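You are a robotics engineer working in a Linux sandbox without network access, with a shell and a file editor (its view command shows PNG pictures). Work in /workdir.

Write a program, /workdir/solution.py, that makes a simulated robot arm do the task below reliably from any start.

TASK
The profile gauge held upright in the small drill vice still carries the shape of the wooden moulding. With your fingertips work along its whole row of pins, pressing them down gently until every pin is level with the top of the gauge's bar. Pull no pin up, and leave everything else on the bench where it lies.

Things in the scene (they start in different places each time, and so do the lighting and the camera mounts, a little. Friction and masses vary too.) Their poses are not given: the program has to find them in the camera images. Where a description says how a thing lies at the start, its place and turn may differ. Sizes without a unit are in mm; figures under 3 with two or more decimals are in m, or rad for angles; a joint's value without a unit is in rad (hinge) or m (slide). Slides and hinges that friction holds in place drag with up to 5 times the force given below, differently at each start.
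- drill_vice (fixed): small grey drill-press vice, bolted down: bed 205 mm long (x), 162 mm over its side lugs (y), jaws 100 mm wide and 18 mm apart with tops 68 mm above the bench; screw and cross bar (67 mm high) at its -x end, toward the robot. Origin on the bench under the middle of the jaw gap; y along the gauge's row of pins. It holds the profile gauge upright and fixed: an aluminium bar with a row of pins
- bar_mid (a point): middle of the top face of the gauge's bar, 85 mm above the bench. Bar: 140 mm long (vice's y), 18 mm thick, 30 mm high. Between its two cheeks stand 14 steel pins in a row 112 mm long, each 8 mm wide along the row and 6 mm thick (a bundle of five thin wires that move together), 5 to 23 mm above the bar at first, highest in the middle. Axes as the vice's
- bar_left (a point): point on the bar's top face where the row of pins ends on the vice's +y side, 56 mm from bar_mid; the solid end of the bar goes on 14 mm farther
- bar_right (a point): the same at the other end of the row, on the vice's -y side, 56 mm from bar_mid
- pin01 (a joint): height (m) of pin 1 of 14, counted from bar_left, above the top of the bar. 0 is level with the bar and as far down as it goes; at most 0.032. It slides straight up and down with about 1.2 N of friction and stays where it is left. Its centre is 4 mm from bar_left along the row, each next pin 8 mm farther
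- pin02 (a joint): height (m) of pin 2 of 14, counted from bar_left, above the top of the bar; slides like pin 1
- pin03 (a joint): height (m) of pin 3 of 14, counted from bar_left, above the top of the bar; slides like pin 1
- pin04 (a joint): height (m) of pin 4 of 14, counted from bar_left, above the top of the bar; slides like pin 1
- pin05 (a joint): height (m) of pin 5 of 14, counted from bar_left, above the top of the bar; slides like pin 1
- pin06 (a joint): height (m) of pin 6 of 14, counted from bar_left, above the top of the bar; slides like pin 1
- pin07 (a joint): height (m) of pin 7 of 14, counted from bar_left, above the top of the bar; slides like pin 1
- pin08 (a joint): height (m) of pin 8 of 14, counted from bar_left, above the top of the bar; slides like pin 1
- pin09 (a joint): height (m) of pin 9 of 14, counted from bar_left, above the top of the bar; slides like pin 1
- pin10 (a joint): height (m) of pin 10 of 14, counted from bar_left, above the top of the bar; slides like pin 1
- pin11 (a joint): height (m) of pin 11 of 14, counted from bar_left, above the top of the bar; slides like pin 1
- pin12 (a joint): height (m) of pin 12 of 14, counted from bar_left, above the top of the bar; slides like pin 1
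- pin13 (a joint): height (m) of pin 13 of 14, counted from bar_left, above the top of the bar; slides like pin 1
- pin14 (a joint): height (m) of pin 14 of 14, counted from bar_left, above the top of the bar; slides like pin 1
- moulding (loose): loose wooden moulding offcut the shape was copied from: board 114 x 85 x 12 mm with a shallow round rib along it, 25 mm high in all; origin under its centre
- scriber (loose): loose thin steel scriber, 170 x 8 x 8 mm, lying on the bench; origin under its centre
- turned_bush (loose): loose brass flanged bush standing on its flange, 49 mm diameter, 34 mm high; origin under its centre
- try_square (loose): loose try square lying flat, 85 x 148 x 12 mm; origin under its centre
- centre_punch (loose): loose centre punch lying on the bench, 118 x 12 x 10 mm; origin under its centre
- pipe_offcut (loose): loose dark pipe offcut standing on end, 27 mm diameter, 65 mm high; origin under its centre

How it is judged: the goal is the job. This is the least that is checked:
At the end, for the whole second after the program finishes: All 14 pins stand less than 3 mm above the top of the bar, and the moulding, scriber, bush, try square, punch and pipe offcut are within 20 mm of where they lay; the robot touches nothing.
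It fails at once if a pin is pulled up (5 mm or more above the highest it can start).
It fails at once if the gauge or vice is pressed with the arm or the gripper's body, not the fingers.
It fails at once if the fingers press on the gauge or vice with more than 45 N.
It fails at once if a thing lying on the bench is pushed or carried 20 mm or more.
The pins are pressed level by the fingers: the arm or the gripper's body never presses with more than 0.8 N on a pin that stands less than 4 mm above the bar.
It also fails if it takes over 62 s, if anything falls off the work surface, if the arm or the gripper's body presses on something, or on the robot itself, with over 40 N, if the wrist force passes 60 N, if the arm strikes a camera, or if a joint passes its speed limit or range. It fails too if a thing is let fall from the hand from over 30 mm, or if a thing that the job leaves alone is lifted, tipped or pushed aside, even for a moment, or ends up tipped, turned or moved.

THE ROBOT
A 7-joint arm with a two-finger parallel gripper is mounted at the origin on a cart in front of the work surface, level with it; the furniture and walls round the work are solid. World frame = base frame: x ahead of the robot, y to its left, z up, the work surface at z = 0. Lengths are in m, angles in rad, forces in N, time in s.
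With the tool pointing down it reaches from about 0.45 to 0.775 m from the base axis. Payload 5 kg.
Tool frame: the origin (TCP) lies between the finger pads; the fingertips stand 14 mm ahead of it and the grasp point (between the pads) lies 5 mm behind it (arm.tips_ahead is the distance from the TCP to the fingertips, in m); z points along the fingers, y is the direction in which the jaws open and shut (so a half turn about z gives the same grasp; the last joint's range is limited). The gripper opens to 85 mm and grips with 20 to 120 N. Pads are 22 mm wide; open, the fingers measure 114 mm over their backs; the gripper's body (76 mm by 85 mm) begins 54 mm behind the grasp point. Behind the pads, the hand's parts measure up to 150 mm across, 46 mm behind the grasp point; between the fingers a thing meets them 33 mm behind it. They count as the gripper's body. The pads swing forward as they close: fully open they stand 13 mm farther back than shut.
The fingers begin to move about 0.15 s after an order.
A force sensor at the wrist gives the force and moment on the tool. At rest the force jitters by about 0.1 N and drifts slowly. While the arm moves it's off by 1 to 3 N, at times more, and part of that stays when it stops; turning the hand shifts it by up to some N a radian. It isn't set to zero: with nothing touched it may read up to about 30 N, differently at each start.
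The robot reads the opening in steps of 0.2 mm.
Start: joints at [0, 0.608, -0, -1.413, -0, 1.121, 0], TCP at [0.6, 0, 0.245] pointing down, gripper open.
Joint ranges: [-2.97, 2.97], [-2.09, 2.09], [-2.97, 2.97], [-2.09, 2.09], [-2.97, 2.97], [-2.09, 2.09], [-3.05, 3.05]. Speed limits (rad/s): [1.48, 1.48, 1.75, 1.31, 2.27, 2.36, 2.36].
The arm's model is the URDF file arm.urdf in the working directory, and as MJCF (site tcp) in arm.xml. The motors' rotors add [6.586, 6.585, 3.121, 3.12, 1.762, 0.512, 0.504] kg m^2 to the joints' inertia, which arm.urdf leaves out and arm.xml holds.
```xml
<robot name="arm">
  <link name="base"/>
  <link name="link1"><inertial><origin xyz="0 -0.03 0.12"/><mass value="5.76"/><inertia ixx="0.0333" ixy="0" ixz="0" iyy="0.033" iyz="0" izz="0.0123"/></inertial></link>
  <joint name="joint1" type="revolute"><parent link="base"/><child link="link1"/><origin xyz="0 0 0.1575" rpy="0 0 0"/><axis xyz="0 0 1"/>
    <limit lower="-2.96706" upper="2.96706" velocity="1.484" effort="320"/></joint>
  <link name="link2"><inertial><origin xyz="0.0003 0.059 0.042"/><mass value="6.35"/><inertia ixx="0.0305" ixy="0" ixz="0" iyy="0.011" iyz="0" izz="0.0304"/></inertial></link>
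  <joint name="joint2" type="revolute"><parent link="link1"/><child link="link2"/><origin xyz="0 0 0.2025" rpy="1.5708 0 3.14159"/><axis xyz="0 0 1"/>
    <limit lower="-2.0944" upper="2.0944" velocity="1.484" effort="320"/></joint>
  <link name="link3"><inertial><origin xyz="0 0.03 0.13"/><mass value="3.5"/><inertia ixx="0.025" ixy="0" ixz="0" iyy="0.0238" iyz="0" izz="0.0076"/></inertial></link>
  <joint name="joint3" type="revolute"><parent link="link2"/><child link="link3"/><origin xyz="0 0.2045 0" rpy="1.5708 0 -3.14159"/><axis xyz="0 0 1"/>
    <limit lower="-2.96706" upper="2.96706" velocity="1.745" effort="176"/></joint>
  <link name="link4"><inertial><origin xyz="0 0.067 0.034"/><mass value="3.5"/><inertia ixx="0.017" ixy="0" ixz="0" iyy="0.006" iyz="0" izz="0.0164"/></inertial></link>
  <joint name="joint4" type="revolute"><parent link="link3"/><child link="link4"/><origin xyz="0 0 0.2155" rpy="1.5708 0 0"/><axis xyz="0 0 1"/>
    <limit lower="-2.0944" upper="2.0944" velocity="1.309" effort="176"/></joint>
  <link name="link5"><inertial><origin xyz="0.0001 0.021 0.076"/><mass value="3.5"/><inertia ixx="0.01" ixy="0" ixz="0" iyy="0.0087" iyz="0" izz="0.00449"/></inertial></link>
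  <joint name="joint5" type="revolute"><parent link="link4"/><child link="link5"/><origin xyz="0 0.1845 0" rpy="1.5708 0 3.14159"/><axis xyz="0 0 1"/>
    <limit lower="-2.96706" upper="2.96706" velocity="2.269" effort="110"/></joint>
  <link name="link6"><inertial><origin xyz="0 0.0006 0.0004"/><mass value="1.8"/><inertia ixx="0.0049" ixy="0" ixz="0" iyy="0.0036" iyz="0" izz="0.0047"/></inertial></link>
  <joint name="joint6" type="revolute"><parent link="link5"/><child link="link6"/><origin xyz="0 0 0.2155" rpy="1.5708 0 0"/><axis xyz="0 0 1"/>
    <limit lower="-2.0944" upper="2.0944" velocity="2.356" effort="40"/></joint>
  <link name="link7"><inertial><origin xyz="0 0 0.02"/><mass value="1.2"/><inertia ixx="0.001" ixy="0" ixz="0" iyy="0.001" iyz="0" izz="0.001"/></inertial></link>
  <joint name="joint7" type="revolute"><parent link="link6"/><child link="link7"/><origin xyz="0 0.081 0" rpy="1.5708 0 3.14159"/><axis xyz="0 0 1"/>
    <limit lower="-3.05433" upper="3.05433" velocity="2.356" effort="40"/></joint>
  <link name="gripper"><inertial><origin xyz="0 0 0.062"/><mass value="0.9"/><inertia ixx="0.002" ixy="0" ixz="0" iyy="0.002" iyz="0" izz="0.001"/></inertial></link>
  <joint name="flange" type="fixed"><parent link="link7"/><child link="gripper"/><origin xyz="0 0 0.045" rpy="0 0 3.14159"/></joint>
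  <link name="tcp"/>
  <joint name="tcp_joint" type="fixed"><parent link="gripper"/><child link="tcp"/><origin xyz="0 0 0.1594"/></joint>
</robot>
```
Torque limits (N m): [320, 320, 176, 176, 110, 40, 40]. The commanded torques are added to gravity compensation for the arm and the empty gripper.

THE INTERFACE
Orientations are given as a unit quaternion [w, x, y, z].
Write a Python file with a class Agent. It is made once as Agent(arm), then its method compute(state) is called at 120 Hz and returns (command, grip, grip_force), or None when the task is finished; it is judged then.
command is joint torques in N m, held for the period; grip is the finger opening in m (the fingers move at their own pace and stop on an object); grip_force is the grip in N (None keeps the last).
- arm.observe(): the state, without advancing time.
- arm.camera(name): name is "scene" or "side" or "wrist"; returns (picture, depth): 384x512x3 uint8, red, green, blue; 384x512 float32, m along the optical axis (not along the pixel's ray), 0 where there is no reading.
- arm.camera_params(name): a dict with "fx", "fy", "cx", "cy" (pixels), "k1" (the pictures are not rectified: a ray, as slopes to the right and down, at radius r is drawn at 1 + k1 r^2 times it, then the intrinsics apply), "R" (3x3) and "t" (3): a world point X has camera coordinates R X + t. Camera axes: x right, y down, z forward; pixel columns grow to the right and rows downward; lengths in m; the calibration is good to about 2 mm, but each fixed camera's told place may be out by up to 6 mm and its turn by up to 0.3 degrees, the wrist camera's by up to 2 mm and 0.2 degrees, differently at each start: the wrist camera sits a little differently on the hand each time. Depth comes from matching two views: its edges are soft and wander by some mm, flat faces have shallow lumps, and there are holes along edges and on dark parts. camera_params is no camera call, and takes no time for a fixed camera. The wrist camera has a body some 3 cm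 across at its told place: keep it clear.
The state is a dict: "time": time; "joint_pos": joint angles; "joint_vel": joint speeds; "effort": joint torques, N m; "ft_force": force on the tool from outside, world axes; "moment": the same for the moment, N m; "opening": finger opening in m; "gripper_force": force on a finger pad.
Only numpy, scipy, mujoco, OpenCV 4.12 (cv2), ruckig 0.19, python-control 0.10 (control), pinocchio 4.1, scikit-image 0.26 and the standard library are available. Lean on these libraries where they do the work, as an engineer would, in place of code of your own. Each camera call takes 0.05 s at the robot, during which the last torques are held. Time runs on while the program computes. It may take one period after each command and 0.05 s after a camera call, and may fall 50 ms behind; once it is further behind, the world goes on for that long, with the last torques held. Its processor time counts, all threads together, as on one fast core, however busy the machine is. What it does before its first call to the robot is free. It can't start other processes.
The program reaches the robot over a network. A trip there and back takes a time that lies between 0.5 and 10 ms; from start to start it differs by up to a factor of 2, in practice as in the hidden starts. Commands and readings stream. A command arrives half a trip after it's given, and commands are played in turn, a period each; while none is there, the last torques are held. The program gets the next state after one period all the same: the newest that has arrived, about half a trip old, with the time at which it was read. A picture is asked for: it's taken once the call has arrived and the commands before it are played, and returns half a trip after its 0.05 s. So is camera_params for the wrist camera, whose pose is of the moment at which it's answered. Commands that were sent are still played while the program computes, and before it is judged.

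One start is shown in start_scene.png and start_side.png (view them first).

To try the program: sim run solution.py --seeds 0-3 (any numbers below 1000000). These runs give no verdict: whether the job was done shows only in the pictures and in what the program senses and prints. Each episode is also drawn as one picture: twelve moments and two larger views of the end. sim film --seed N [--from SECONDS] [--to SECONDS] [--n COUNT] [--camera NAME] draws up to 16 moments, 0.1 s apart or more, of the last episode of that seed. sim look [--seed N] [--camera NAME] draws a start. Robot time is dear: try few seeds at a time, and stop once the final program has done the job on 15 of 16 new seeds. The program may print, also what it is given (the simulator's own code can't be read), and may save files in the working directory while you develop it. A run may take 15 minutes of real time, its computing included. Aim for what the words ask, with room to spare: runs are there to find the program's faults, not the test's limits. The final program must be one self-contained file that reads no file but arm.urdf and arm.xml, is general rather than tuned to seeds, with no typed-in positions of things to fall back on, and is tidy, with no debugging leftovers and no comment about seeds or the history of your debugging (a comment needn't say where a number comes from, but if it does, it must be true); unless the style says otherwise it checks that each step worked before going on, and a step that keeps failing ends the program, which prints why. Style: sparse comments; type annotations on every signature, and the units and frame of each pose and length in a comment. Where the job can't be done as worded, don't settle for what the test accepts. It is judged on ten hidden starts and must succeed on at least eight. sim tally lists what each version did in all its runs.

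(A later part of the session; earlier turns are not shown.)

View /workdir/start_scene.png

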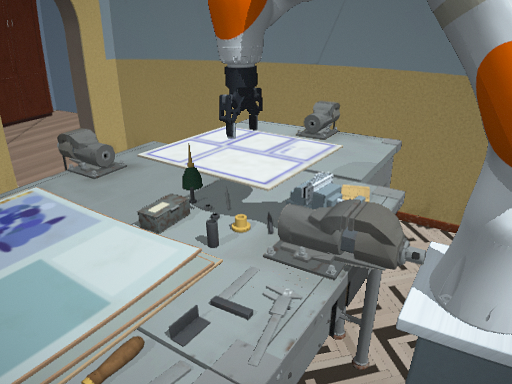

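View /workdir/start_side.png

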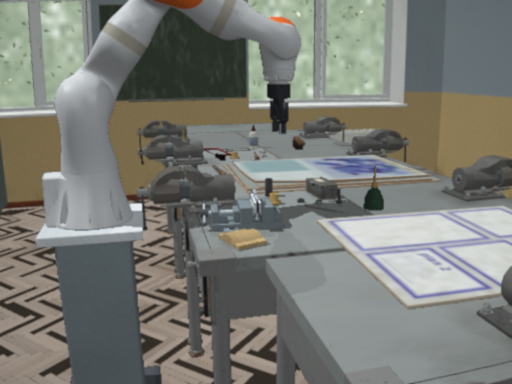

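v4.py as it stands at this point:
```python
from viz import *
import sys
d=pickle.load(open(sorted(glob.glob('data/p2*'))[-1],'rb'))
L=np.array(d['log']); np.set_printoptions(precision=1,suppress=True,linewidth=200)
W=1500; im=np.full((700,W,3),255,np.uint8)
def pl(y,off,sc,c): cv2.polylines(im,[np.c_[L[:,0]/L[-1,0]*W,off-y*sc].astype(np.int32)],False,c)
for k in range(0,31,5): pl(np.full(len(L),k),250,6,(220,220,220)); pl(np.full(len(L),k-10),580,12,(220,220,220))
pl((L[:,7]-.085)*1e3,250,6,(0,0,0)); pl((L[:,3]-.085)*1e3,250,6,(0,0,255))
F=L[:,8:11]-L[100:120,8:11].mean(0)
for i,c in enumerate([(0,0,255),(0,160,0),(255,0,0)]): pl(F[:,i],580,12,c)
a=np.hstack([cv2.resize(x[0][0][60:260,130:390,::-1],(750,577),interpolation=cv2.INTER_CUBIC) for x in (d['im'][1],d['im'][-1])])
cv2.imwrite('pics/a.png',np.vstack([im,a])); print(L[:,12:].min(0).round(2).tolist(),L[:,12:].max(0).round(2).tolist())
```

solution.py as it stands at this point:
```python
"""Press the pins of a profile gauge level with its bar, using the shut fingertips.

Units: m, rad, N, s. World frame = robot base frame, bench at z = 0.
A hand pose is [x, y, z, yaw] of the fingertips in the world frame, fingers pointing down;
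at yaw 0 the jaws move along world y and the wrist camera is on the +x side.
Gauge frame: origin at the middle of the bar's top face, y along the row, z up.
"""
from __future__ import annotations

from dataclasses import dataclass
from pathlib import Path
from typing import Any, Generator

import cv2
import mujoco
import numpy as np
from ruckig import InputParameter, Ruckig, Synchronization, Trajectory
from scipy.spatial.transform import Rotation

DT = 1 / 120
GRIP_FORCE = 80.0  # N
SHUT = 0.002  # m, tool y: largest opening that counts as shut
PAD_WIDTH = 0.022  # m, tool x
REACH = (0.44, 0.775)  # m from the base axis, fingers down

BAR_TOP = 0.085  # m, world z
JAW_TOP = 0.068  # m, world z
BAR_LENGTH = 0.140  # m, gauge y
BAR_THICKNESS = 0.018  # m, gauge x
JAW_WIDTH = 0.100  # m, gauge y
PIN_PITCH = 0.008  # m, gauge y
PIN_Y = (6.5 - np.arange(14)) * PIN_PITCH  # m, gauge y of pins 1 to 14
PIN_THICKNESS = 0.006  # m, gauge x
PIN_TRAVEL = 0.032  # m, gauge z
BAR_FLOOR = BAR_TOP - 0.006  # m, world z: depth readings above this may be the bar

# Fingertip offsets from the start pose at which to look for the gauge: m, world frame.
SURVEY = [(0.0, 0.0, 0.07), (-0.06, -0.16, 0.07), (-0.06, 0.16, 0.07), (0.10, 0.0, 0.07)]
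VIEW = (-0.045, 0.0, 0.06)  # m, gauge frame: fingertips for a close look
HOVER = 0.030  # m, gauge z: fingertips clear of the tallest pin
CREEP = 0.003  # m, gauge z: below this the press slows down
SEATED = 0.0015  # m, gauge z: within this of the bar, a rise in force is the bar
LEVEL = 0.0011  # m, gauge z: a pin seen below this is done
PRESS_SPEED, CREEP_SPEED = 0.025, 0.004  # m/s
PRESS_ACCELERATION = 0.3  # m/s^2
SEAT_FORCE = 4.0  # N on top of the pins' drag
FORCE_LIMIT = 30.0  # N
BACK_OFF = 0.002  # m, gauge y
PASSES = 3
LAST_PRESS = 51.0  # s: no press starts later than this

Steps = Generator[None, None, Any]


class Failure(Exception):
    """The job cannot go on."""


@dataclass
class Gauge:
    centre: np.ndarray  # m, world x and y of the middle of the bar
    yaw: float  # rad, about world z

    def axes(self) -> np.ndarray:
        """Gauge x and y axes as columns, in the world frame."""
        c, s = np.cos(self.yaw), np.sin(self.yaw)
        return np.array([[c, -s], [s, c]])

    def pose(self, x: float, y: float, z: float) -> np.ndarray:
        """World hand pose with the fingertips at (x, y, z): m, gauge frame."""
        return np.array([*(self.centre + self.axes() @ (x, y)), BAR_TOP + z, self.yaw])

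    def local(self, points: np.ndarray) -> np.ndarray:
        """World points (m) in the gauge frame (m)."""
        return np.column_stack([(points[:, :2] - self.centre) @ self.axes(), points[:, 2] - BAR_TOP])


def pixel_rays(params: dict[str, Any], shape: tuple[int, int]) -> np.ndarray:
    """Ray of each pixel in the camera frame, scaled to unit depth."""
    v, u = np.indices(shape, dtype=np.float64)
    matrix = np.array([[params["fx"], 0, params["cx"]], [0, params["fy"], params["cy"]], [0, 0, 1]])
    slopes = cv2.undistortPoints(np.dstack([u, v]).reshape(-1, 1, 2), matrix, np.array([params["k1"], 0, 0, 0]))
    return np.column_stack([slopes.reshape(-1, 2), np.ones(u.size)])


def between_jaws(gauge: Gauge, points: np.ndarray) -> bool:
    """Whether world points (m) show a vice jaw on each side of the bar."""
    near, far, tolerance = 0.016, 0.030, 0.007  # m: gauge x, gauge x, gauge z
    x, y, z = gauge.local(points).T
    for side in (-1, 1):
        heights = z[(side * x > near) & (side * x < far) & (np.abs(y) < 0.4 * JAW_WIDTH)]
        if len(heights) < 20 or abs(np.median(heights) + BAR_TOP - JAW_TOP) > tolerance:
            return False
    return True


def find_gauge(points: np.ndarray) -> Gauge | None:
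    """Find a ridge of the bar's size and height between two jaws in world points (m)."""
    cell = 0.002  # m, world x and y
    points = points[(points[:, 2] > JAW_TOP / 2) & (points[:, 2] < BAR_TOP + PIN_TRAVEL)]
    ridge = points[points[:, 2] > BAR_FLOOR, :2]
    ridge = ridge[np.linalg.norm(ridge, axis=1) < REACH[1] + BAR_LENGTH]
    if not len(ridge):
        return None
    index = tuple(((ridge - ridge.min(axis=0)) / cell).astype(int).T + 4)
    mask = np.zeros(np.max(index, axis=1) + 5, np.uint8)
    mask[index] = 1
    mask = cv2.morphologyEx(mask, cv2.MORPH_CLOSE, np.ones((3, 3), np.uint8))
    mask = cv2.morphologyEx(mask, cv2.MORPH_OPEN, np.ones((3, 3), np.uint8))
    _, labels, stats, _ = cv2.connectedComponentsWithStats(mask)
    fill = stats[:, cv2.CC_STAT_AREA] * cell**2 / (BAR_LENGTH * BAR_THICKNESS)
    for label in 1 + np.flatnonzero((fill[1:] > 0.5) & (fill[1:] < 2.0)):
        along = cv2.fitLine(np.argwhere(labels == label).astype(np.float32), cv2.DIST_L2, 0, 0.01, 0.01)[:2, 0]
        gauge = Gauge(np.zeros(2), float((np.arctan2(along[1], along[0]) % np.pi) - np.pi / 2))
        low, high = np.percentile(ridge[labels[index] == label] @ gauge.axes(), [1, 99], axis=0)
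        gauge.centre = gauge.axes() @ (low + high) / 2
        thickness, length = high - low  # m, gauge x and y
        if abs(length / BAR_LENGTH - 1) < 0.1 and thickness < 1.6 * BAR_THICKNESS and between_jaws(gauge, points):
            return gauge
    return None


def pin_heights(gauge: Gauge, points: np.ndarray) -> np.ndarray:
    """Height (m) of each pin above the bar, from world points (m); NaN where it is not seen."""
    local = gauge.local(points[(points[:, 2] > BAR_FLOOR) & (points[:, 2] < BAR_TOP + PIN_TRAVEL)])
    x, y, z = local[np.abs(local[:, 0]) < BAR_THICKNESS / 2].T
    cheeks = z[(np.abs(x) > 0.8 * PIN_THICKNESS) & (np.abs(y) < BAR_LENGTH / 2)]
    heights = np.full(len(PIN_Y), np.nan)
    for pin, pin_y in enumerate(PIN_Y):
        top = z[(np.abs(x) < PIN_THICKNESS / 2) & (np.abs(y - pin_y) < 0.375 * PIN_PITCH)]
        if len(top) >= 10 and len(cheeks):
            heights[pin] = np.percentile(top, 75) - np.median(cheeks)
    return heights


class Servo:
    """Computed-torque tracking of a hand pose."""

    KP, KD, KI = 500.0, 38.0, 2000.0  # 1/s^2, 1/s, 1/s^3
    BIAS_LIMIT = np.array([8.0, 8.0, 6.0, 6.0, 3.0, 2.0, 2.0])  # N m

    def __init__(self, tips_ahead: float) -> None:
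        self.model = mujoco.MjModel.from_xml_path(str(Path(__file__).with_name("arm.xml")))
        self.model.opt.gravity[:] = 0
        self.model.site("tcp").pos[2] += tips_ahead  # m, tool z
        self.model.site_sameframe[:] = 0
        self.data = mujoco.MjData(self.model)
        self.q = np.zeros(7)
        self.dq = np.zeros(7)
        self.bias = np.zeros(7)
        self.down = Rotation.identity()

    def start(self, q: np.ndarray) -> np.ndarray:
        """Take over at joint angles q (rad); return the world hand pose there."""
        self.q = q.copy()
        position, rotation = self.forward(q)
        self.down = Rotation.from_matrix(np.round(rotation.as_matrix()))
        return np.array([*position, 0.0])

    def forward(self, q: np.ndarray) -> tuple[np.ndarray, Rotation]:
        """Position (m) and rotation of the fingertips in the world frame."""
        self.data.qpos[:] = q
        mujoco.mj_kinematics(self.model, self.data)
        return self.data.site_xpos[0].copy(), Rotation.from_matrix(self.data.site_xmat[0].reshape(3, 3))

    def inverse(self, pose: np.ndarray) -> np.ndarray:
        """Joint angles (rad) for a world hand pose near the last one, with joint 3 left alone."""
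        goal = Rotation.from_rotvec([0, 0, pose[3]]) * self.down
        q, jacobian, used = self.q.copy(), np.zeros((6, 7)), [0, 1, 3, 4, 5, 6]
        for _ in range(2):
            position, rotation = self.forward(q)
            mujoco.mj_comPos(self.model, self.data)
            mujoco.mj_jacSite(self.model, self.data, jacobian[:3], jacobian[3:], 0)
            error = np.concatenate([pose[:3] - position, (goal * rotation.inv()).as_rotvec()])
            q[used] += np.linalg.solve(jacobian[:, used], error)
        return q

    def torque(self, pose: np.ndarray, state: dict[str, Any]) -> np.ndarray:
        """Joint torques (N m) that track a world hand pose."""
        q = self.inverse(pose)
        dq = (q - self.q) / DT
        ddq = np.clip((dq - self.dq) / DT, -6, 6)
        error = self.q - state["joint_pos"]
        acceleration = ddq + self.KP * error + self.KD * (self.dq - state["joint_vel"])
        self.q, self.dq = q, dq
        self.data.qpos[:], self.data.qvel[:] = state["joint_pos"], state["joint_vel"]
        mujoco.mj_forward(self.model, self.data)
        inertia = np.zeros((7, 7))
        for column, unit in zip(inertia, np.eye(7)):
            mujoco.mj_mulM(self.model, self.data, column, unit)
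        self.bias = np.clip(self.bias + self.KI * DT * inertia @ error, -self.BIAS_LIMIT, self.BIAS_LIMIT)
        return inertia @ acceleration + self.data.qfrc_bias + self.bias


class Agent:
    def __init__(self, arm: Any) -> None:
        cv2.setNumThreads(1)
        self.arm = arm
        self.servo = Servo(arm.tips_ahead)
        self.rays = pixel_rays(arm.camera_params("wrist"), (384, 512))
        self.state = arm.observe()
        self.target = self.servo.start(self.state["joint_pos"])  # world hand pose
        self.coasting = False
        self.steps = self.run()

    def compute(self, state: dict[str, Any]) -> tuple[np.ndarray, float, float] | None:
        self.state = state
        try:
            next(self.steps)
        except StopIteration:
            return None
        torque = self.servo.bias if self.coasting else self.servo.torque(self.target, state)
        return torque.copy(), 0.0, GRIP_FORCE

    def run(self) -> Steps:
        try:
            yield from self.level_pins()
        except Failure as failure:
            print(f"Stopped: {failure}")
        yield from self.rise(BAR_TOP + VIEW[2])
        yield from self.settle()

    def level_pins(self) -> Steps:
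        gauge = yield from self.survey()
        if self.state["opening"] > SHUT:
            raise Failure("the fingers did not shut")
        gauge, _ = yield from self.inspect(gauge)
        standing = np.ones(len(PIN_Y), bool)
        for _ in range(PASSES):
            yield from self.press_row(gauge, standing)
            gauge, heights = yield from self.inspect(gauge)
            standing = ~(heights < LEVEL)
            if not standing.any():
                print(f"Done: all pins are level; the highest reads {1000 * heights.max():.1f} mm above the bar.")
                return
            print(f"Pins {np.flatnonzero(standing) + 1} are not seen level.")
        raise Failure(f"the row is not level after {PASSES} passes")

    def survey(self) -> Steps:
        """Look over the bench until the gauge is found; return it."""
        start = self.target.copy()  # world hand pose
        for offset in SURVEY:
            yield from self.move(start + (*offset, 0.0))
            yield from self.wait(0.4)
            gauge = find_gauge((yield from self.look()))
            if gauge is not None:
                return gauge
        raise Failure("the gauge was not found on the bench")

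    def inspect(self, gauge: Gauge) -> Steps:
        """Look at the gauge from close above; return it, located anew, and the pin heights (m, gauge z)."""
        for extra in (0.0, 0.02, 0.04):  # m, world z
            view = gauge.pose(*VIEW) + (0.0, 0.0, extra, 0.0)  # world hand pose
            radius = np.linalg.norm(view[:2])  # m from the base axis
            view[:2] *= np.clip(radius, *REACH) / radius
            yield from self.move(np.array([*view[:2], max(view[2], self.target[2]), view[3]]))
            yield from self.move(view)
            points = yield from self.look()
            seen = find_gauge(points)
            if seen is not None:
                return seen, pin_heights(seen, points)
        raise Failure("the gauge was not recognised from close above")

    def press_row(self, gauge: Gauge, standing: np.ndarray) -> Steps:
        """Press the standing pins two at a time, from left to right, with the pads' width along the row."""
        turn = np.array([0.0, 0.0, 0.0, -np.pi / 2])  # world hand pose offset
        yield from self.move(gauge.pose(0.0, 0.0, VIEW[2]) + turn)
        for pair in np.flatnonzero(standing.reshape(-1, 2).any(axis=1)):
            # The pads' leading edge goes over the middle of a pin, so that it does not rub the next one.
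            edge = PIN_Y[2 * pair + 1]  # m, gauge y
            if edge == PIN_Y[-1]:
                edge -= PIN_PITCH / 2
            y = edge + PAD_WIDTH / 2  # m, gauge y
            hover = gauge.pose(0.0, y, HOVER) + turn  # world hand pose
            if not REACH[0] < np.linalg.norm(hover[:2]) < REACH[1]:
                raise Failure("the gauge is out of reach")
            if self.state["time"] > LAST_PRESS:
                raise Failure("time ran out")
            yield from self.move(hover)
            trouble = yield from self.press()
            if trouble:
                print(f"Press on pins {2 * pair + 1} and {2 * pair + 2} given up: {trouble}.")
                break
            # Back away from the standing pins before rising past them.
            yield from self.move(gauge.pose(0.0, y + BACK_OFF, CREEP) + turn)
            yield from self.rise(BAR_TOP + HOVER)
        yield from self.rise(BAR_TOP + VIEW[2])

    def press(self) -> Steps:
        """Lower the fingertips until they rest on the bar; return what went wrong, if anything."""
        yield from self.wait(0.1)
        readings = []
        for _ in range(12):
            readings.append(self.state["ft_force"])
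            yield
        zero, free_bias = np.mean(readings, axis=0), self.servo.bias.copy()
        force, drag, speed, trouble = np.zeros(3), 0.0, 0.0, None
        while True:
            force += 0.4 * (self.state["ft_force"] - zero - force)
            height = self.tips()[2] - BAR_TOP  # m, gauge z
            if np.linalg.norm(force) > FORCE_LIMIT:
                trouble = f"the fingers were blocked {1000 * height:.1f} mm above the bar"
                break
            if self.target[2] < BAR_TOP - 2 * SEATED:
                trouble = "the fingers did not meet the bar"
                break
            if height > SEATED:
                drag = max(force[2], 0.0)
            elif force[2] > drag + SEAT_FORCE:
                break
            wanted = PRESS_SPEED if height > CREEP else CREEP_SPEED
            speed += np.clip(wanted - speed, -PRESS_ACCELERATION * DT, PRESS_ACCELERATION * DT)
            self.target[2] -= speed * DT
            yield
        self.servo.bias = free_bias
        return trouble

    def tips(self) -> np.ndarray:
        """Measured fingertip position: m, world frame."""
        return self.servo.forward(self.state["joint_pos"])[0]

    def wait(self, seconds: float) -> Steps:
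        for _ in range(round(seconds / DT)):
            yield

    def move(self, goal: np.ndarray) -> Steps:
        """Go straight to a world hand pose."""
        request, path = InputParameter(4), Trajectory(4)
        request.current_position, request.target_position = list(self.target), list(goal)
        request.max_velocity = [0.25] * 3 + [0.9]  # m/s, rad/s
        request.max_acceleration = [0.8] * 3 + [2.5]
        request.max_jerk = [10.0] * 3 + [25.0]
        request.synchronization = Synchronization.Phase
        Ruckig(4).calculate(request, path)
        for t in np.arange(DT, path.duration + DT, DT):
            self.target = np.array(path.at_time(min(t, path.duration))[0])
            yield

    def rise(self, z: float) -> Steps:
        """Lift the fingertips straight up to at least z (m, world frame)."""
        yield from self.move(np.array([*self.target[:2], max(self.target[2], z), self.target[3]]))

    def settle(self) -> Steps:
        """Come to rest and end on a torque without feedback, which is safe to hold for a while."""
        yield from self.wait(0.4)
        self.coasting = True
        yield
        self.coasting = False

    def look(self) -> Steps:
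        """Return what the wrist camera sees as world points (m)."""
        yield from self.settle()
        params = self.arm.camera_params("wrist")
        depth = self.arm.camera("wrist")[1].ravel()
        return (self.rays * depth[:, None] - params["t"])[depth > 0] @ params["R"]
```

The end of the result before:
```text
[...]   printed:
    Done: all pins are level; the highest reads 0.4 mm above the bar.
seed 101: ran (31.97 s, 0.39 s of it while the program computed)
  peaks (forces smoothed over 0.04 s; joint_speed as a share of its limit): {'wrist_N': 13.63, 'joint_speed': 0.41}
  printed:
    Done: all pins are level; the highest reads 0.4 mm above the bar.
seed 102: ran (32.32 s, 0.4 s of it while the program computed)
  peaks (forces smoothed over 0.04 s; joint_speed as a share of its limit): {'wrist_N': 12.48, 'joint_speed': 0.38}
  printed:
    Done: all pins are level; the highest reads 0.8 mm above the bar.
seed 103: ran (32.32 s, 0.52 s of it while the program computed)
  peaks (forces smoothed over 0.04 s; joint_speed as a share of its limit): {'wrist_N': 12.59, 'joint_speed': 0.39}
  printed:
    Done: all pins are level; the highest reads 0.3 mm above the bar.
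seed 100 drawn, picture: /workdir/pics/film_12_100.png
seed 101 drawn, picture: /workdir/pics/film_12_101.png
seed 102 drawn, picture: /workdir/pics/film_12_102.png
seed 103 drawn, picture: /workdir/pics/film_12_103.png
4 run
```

```bash
cd /workdir; cat > tail2.py <<'E'

import time
Base=Agent
class Agent(Base):
    def __init__(self,arm):
        t=time.process_time(); super().__init__(arm); print('init cpu',time.process_time()-t, self.state['time']); self.last=None; self.c=[]
    def compute(self,st):
        if self.last is None: print('first',st['time'])
        elif st['time']-self.last>0.02: print('gap %.3f at %.2f, cpu %.3f'%(st['time']-self.last,self.last,self.c[-1]))
        self.last=st['time']; t=time.process_time()
        r=super().compute(st); self.c.append(time.process_time()-t)
        if st['time']>9: print(np.percentile(self.c,[50,99,99.8])); return None
        return r
E
cat solution.py tail2.py > dev.py; sim run dev.py --seeds 100-103
```

View /workdir/pics/film_12_102.png

```text
seed 100: ran (10.31 s, 0.21 s of it while the program computed)
  peaks (forces smoothed over 0.04 s; joint_speed as a share of its limit): {'wrist_N': 9.38, 'joint_speed': 0.57}
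  printed:
    init cpu 0.18037658899999998 0.1
    first 0.1
    gap 0.167 at 1.59, cpu 0.376
    gap 0.058 at 4.22, cpu 0.027
    [0.         0.00304276 0.02055798]
seed 101: ran (10.31 s, 0.1 s of it while the program computed)
  peaks (forces smoothed over 0.04 s; joint_speed as a share of its limit): {'wrist_N': 10.28, 'joint_speed': 0.41}
  printed:
    init cpu 0.05597458199999994 0.0
    first 0.0
    gap 0.158 at 1.49, cpu 0.647
    gap 0.058 at 4.15, cpu 0.031
    [0.         0.00207761 0.00757506]
seed 102: ran (10.31 s, 0.07 s of it while the program computed)
  peaks (forces smoothed over 0.04 s; joint_speed as a share of its limit): {'wrist_N': 8.15, 'joint_speed': 0.38}
  printed:
    init cpu 0.03919175199999997 0.0
    first 0.0
    gap 0.133 at 1.49, cpu 0.315
    gap 0.058 at 4.28, cpu 0.030
    [0.         0.00129532 0.00336572]
seed 103: ran (10.31 s, 0.17 s of it while the program computed)
  peaks (forces smoothed over 0.04 s; joint_speed as a share of its limit): {'wrist_N': 11.37, 'joint_speed': 0.39}
  printed:
    init cpu 0.18956007700000005 0.0833
    first 0.0833
    gap 0.142 at 1.57, cpu 0.224
    gap 0.058 at 4.27, cpu 0.030
    [0.         0.00246826 0.00692482]
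seed 100 drawn, picture: /workdir/pics/film_16_100.png
seed 101 drawn, picture: /workdir/pics/film_16_101.png
seed 102 drawn, picture: /workdir/pics/film_16_102.png
seed 103 drawn, picture: /workdir/pics/film_16_103.png
4 run
```

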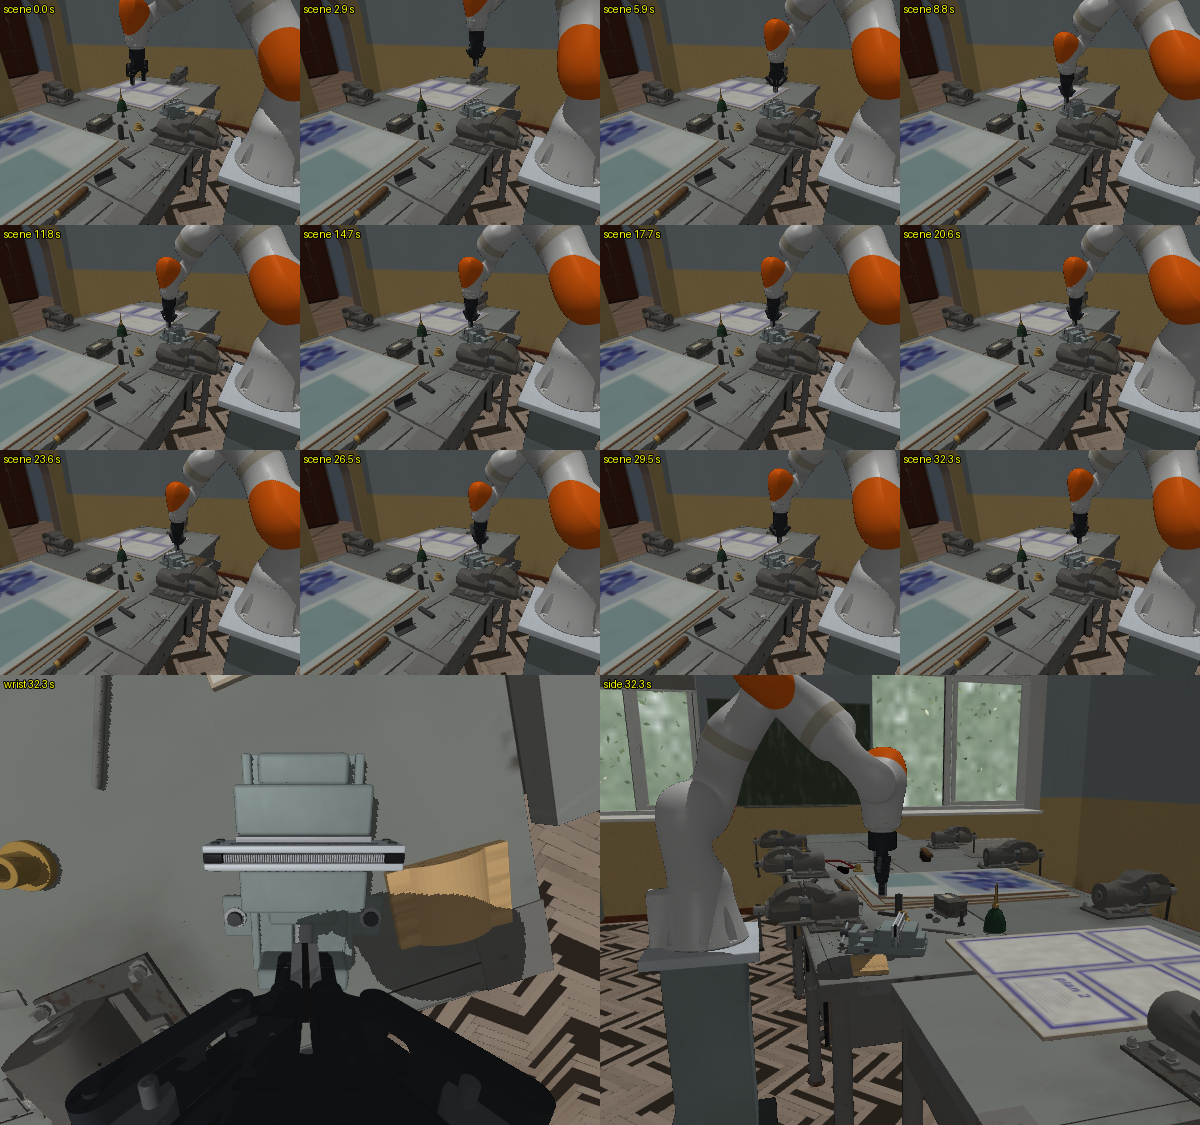

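```bash
cd /workdir; sim run solution.py --seeds 104-109 | grep -v printed:
```

```text
seed 104: ran (32.68 s, 1.09 s of it while the program computed)
  peaks (forces smoothed over 0.04 s; joint_speed as a share of its limit): {'wrist_N': 13.94, 'joint_speed': 0.51}
    Done: all pins are level; the highest reads 0.5 mm above the bar.
seed 105: ran (32.47 s, 0.56 s of it while the program computed)
  peaks (forces smoothed over 0.04 s; joint_speed as a share of its limit): {'wrist_N': 11.46, 'joint_speed': 0.4}
    Done: all pins are level; the highest reads 0.5 mm above the bar.
seed 106: ran (32.97 s, 1.29 s of it while the program computed)
  peaks (forces smoothed over 0.04 s; joint_speed as a share of its limit): {'wrist_N': 13.96, 'joint_speed': 0.39}
    Done: all pins are level; the highest reads 0.5 mm above the bar.
seed 107: ran (33.13 s, 1.42 s of it while the program computed)
  peaks (forces smoothed over 0.04 s; joint_speed as a share of its limit): {'wrist_N': 13.59, 'joint_speed': 0.39}
    Done: all pins are level; the highest reads 0.3 mm above the bar.
seed 108: ran (31.84 s, 0.14 s of it while the program computed)
  peaks (forces smoothed over 0.04 s; joint_speed as a share of its limit): {'wrist_N': 13.61, 'joint_speed': 0.43}
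    Done: all pins are level; the highest reads 0.5 mm above the bar.
seed 109: ran (32.01 s, 0.17 s of it while the program computed)
  peaks (forces smoothed over 0.04 s; joint_speed as a share of its limit): {'wrist_N': 12.7, 'joint_speed': 0.41}
    Done: all pins are level; the highest reads 0.4 mm above the bar.
seed 104 drawn, picture: /workdir/pics/film_22_104.png
seed 105 drawn, picture: /workdir/pics/film_22_105.png
seed 106 drawn, picture: /workdir/pics/film_22_106.png
seed 107 drawn, picture: /workdir/pics/film_22_107.png
seed 108 drawn, picture: /workdir/pics/film_22_108.png
seed 109 drawn, picture: /workdir/pics/film_22_109.png
6 run
```

```bash
cd /workdir; cat > tail2.py <<'E'

import time
Base=Agent
class Agent(Base):
    def __init__(self,arm):
        super().__init__(arm); self.last=None; self.c=[]; self.co=[False,False]
    def compute(self,st):
        if self.last is None: print('first',st['time'])
        elif st['time']-self.last>0.02: print('gap %.3f at %.2f, cpu %.3f'%(st['time']-self.last,self.last,self.c[-1]),'coast',self.co[-2],'drift mm %.2f'%(1e3*np.linalg.norm(self.servo.forward(st['joint_pos'])[0]-self.target[:3])))
        self.last=st['time']; t=time.process_time()
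        r=super().compute(st); self.c.append(time.process_time()-t); self.co.append(self.coasting)
        if r is None: print(np.sort(self.c)[-6:].round(3))
        return r
E
cat solution.py tail2.py > dev.py; sim run dev.py --seeds 104-107 | grep -v -e printed: -e drawn
```

```text
seed 104: ran (31.72 s, 0.12 s of it while the program computed)
  peaks (forces smoothed over 0.04 s; joint_speed as a share of its limit): {'wrist_N': 13.96, 'joint_speed': 0.51}
    first 0.1167
    gap 0.058 at 1.61, cpu 0.226 coast True drift mm 0.04
    gap 0.058 at 4.12, cpu 0.036 coast True drift mm 0.05
    Done: all pins are level; the highest reads 0.6 mm above the bar.
    gap 0.067 at 29.96, cpu 0.148 coast True drift mm 0.01
    [0.002 0.002 0.004 0.036 0.148 0.226]
seed 105: ran (32.02 s, 0.1 s of it while the program computed)
  peaks (forces smoothed over 0.04 s; joint_speed as a share of its limit): {'wrist_N': 11.54, 'joint_speed': 0.4}
    first 0.0
    gap 0.158 at 1.49, cpu 0.320 coast True drift mm 0.03
    gap 0.058 at 4.29, cpu 0.033 coast True drift mm 0.02
    Done: all pins are level; the highest reads 0.4 mm above the bar.
    gap 0.058 at 30.27, cpu 0.032 coast True drift mm 0.04
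    [0.003 0.004 0.004 0.032 0.033 0.32 ]
seed 106: ran (31.77 s, 0.09 s of it while the program computed)
  peaks (forces smoothed over 0.04 s; joint_speed as a share of its limit): {'wrist_N': 14.05, 'joint_speed': 0.39}
    first 0.0
    gap 0.150 at 1.49, cpu 0.291 coast True drift mm 0.04
    gap 0.058 at 4.09, cpu 0.033 coast True drift mm 0.05
    Done: all pins are level; the highest reads 0.5 mm above the bar.
    gap 0.067 at 30.01, cpu 0.040 coast True drift mm 0.03
    [0.003 0.003 0.004 0.033 0.04  0.291]
seed 107: ran (31.88 s, 0.12 s of it while the program computed)
  peaks (forces smoothed over 0.04 s; joint_speed as a share of its limit): {'wrist_N': 14.49, 'joint_speed': 0.39}
    first 0.0
    gap 0.175 at 1.49, cpu 0.266 coast True drift mm 0.10
    gap 0.058 at 4.22, cpu 0.028 coast True drift mm 0.05
    Done: all pins are level; the highest reads 0.6 mm above the bar.
    gap 0.067 at 30.12, cpu 0.031 coast True drift mm 0.04
    [0.002 0.002 0.003 0.028 0.031 0.266]
4 run
```

```bash
cd /workdir; sim run solution.py --seeds 110-112 | grep -v printed:; sim run solution.py --seeds 113-115 | grep -v printed:; sim tally
python - <<'E'
import cv2,glob,numpy as np
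T=[]
for s in range(100,116):
    fs=sorted(glob.glob(f'pics/film_*_{s}.png'),key=lambda f:int(f.split('_')[1]))
    im=cv2.imread(fs[0]); t=im[675+90:675+310,100:550].copy(); cv2.putText(t,str(s),(5,20),0,.7,(0,255,255),2); T.append(t)
cv2.imwrite('pics/a.png',np.vstack([np.hstack(T[i:i+4]) for i in range(0,16,4)]))
E
```

View /workdir/pics/a.png

```text
seed 110: ran (31.77 s, 0.2 s of it while the program computed)
  peaks (forces smoothed over 0.04 s; joint_speed as a share of its limit): {'wrist_N': 14.67, 'joint_speed': 0.59}
    Done: all pins are level; the highest reads 0.3 mm above the bar.
seed 111: ran (32.12 s, 0.2 s of it while the program computed)
  peaks (forces smoothed over 0.04 s; joint_speed as a share of its limit): {'wrist_N': 14.24, 'joint_speed': 0.59}
    Done: all pins are level; the highest reads 0.5 mm above the bar.
seed 112: ran (32.1 s, 0.28 s of it while the program computed)
  peaks (forces smoothed over 0.04 s; joint_speed as a share of its limit): {'wrist_N': 13.53, 'joint_speed': 0.61}
    Done: all pins are level; the highest reads 0.3 mm above the bar.
seed 110 drawn, picture: /workdir/pics/film_29_110.png
seed 111 drawn, picture: /workdir/pics/film_29_111.png
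seed 112 drawn, picture: /workdir/pics/film_29_112.png
3 run
seed 113: ran (31.97 s, 0.14 s of it while the program computed)
  peaks (forces smoothed over 0.04 s; joint_speed as a share of its limit): {'wrist_N': 12.21, 'joint_speed': 0.52}
    Done: all pins are level; the highest reads 0.2 mm above the bar.
seed 114: ran (32.17 s, 0.14 s of it while the program computed)
  peaks (forces smoothed over 0.04 s; joint_speed as a share of its limit): {'wrist_N': 12.37, 'joint_speed': 0.59}
    Done: all pins are level; the highest reads 0.3 mm above the bar.
seed 115: ran (9.94 s, 0.17 s of it while the program computed)
  peaks (forces smoothed over 0.04 s; joint_speed as a share of its limit): {'wrist_N': 3.36, 'joint_speed': 0.49}
    Stopped: the gauge is out of reach
seed 113 drawn, picture: /workdir/pics/film_32_113.png
seed 114 drawn, picture: /workdir/pics/film_32_114.png
seed 115 drawn, picture: /workdir/pics/film_32_115.png
3 run
version 1, probe0.py: 4 runs, on seeds 0-3; peak wrist force 0 N, highest fall 0 mm, largest shift of a thing to be left alone 0 mm
version 2, dev.py: 2 runs, on seeds 2-3; peak wrist force 63 N, highest fall 0 mm, largest shift of a thing to be left alone 0 mm
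version 3, dev.py: 1 runs, on seeds 2; peak wrist force 12 N, highest fall 0 mm, largest shift of a thing to be left alone 0 mm
version 4, dev.py: 1 runs, on seeds 3; peak wrist force 14 N, highest fall 0 mm, largest shift of a thing to be left alone 0 mm
version 5, solution.py as it stands: 16 runs, on seeds 100-115; peak wrist force 15 N, highest fall 0 mm, largest shift of a thing to be left alone 0 mm
version 6, dev.py: 4 runs, on seeds 100-103; peak wrist force 11 N, highest fall 0 mm, largest shift of a thing to be left alone 0 mm
version 7, dev.py: 4 runs, on seeds 104-107; peak wrist force 14 N, highest fall 0 mm, largest shift of a thing to be left alone 0 mm
```

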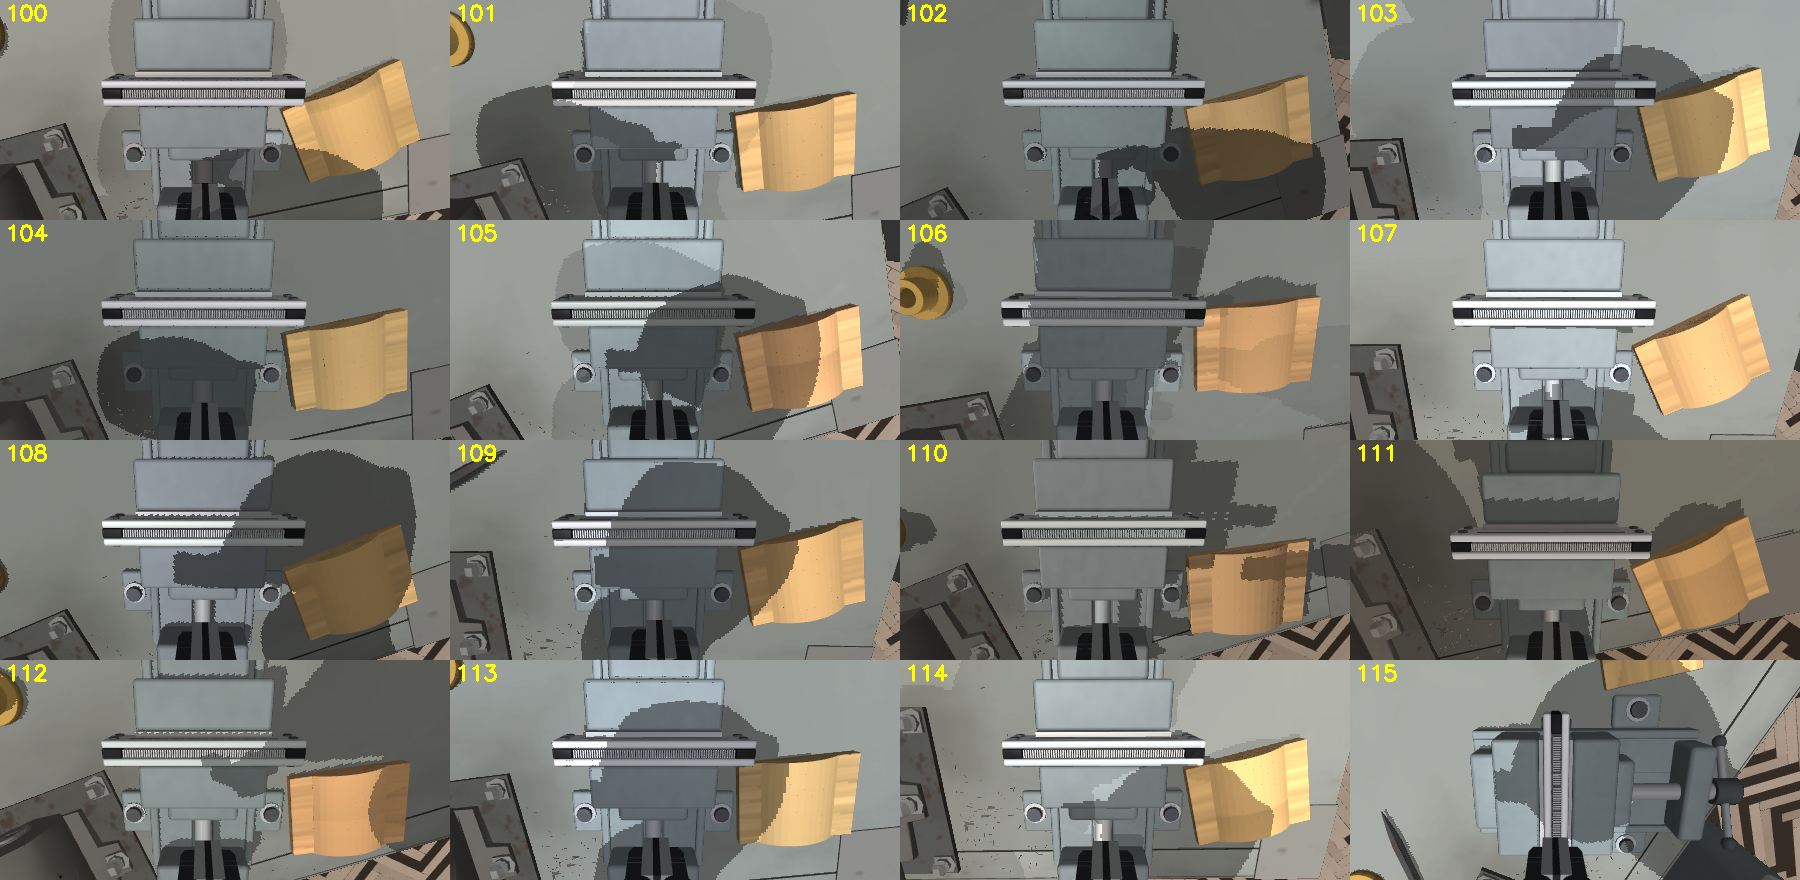

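```bash
cd /workdir; python - <<'E'
import solution as S, numpy as np
s=S.Servo(.014); p=s.start(np.array([0,.608,0,-1.413,0,1.121,0]))
for r in (.46,.44,.43,.425,.42,.415,.41):
  o=[]
  for z in (.085,.115,.145):
    for _ in range(6): s.q=s.inverse(np.array([r,0,z,0]))
    o.append(s.q[3].round(3))
  print(r,o)
E
sed 's/^REACH = (0.44,/REACH = (0.42,/' solution.py > s2.py; cat s2.py tail.py > dev.py; sim run dev.py --seeds 115; python v4.py
```

```text
0.46 [np.float64(-1.949), np.float64(-1.942), np.float64(-1.929)]
0.44 [np.float64(-2.008), np.float64(-2.0), np.float64(-1.986)]
0.43 [np.float64(-2.037), np.float64(-2.029), np.float64(-2.015)]
0.425 [np.float64(-2.051), np.float64(-2.043), np.float64(-2.029)]
0.42 [np.float64(-2.065), np.float64(-2.057), np.float64(-2.043)]
0.415 [np.float64(-2.079), np.float64(-2.071), np.float64(-2.057)]
0.41 [np.float64(-2.093), np.float64(-2.085), np.float64(-2.071)]
seed 115: ran (33.53 s, 0.12 s of it while the program computed)
  peaks (forces smoothed over 0.04 s; joint_speed as a share of its limit): {'wrist_N': 11.77, 'joint_speed': 0.48}
  printed:
    t 5.9 c [ 0.4475 -0.1562] yaw 26.6 shift [-0.6  0.5] h 6.4 7.0 8.4 11.7 17.4 16.1 15.6 18.2 16.6 17.6 11.8 7.4 5.7 7.8
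      stop 0.04 mm Fz peak 10.2 lat 1.6 xyerr 0.1 open 0.0
      stop 0.05 mm Fz peak 13.0 lat 1.7 xyerr 0.0 open 0.0
      stop 0.12 mm Fz peak 13.2 lat 1.8 xyerr 0.0 open 0.0
      stop 0.21 mm Fz peak 9.8 lat 1.6 xyerr 0.0 open 0.0
      stop 0.05 mm Fz peak 12.5 lat 1.6 xyerr 0.1 open 0.0
      stop 0.07 mm Fz peak 10.3 lat 1.7 xyerr 0.0 open 0.0
      stop 0.07 mm Fz peak 13.4 lat 2.3 xyerr 0.0 open 0.0
    t 31.8 c [ 0.4476 -0.1565] yaw 26.6 shift [ 0.  -0.3] h 0.3 0.4 0.1 -0.1 -0.5 -0.3 -0.3 -0.1 -0.4 -0.6 -0.1 0.2 0.1 0.0
    Done: all pins are level; the highest reads 0.4 mm above the bar.
seed 115 drawn, picture: /workdir/pics/film_33_115.png
1 run
[-0.41, 0.2, -0.0, -2.02, -0.0, 0.58, -0.87] [0.0, 0.65, 0.0, -1.33, 0.0, 1.27, 0.86]
```

```bash
cd /workdir; sed -i 's/^REACH = (0.44, 0.775).*/REACH = (0.42, 0.775)  # m from the base axis, fingers down; joint 4 meets its limit at about 0.41/' solution.py; grep ^REACH solution.py; for r in 200-203 204-207; do sim run solution.py --seeds $r | grep -v -e printed: -e drawn; done
```

```text
REACH = (0.42, 0.775)  # m from the base axis, fingers down; joint 4 meets its limit at about 0.41
seed 200: ran (31.72 s, 0.13 s of it while the program computed)
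  peaks (forces smoothed over 0.04 s; joint_speed as a share of its limit): {'wrist_N': 14.51, 'joint_speed': 0.56}
    Done: all pins are level; the highest reads 0.6 mm above the bar.
seed 201: ran (32.57 s, 0.78 s of it while the program computed)
  peaks (forces smoothed over 0.04 s; joint_speed as a share of its limit): {'wrist_N': 14.26, 'joint_speed': 0.6}
    Done: all pins are level; the highest reads 0.3 mm above the bar.
seed 202: ran (32.06 s, 0.42 s of it while the program computed)
  peaks (forces smoothed over 0.04 s; joint_speed as a share of its limit): {'wrist_N': 13.25, 'joint_speed': 0.42}
    Done: all pins are level; the highest reads 0.5 mm above the bar.
seed 203: ran (32.47 s, 0.65 s of it while the program computed)
  peaks (forces smoothed over 0.04 s; joint_speed as a share of its limit): {'wrist_N': 13.59, 'joint_speed': 0.54}
    Done: all pins are level; the highest reads 0.4 mm above the bar.
4 run
seed 204: ran (31.84 s, 0.31 s of it while the program computed)
  peaks (forces smoothed over 0.04 s; joint_speed as a share of its limit): {'wrist_N': 13.0, 'joint_speed': 0.38}
    Done: all pins are level; the highest reads 0.4 mm above the bar.
seed 205: ran (31.64 s, 0.16 s of it while the program computed)
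  peaks (forces smoothed over 0.04 s; joint_speed as a share of its limit): {'wrist_N': 12.04, 'joint_speed': 0.54}
    Done: all pins are level; the highest reads 0.8 mm above the bar.
seed 206: ran (32.22 s, 0.33 s of it while the program computed)
  peaks (forces smoothed over 0.04 s; joint_speed as a share of its limit): {'wrist_N': 14.27, 'joint_speed': 0.38}
    Done: all pins are level; the highest reads 0.3 mm above the bar.
seed 207: ran (33.2 s, 1.26 s of it while the program computed)
  peaks (forces smoothed over 0.04 s; joint_speed as a share of its limit): {'wrist_N': 11.8, 'joint_speed': 0.57}
    Done: all pins are level; the highest reads 0.2 mm above the bar.
4 run
```

```bash
cd /workdir; for r in 208-211 212-215; do sim run solution.py --seeds $r | grep -v -e printed: -e drawn; done; sim tally | tail -3
python - <<'E'
import cv2,glob,numpy as np
T=[]
for s in range(200,216):
    im=cv2.imread(glob.glob(f'pics/film_*_{s}.png')[0]); t=im[675+90:675+310,100:550].copy(); cv2.putText(t,str(s),(5,20),0,.7,(0,255,255),2); T.append(t)
cv2.imwrite('pics/a.png',np.vstack([np.hstack(T[i:i+4]) for i in range(0,16,4)]))
E
rm -rf dev.py s2.py edit.py fault.py tail*.py v[1-4].py viz.py probe0.py data __pycache__; ls
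```

View /workdir/pics/a.png

```text
seed 208: ran (32.08 s, 0.18 s of it while the program computed)
  peaks (forces smoothed over 0.04 s; joint_speed as a share of its limit): {'wrist_N': 14.2, 'joint_speed': 0.39}
    Done: all pins are level; the highest reads 0.4 mm above the bar.
seed 209: ran (31.95 s, 0.19 s of it while the program computed)
  peaks (forces smoothed over 0.04 s; joint_speed as a share of its limit): {'wrist_N': 13.43, 'joint_speed': 0.59}
    Done: all pins are level; the highest reads 0.6 mm above the bar.
seed 210: ran (32.07 s, 0.19 s of it while the program computed)
  peaks (forces smoothed over 0.04 s; joint_speed as a share of its limit): {'wrist_N': 12.66, 'joint_speed': 0.6}
    Done: all pins are level; the highest reads 0.3 mm above the bar.
seed 211: ran (31.78 s, 0.17 s of it while the program computed)
  peaks (forces smoothed over 0.04 s; joint_speed as a share of its limit): {'wrist_N': 12.66, 'joint_speed': 0.49}
    Done: all pins are level; the highest reads 0.7 mm above the bar.
4 run
seed 212: ran (42.43 s, 0.14 s of it while the program computed)
  peaks (forces smoothed over 0.04 s; joint_speed as a share of its limit): {'wrist_N': 14.35, 'joint_speed': 0.53}
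    Pins [12 13 14] are not seen level.
    Done: all pins are level; the highest reads 1.0 mm above the bar.
seed 213: ran (32.0 s, 0.31 s of it while the program computed)
  peaks (forces smoothed over 0.04 s; joint_speed as a share of its limit): {'wrist_N': 12.88, 'joint_speed': 0.53}
    Done: all pins are level; the highest reads 0.4 mm above the bar.
seed 214: ran (31.72 s, 0.17 s of it while the program computed)
  peaks (forces smoothed over 0.04 s; joint_speed as a share of its limit): {'wrist_N': 11.96, 'joint_speed': 0.42}
    Done: all pins are level; the highest reads 0.4 mm above the bar.
seed 215: ran (31.78 s, 0.17 s of it while the program computed)
  peaks (forces smoothed over 0.04 s; joint_speed as a share of its limit): {'wrist_N': 12.87, 'joint_speed': 0.54}
    Done: all pins are level; the highest reads 0.3 mm above the bar.
4 run
version 7, dev.py: 4 runs, on seeds 104-107; peak wrist force 14 N, highest fall 0 mm, largest shift of a thing to be left alone 0 mm
version 8, dev.py: 1 runs, on seeds 115; peak wrist force 12 N, highest fall 0 mm, largest shift of a thing to be left alone 0 mm
version 9, solution.py as it stands: 16 runs, on seeds 200-215; peak wrist force 14 N, highest fall 0 mm, largest shift of a thing to be left alone 0 mm
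arm.urdf
arm.xml
pics
solution.py
start_scene.png
start_side.png
```

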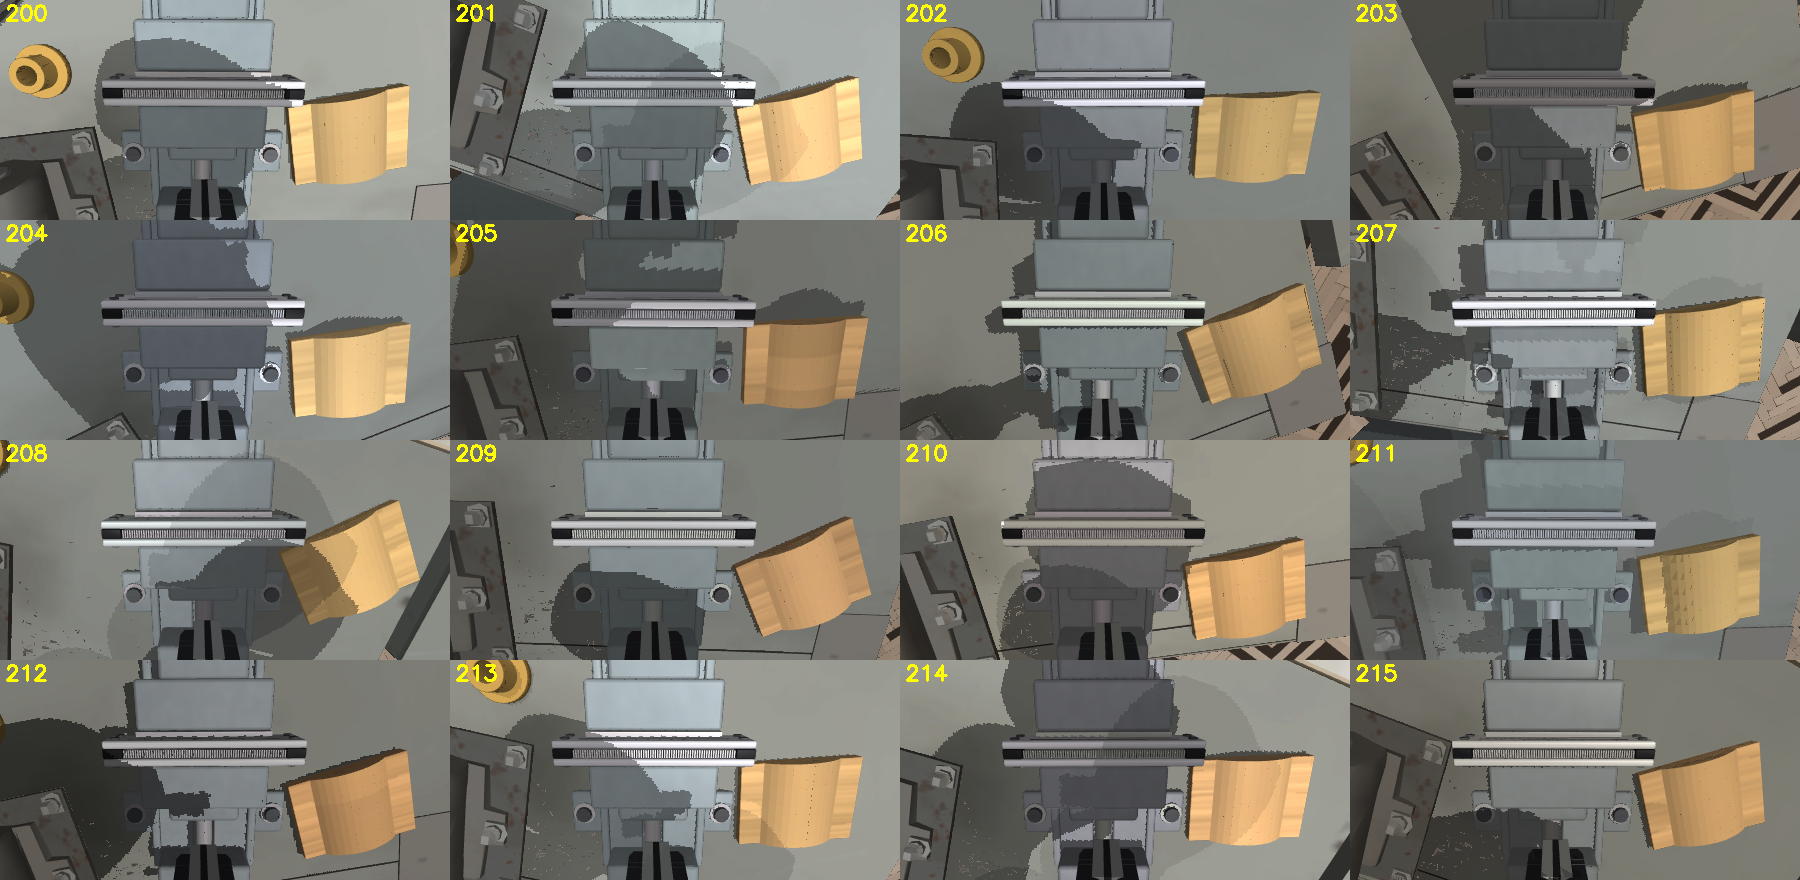

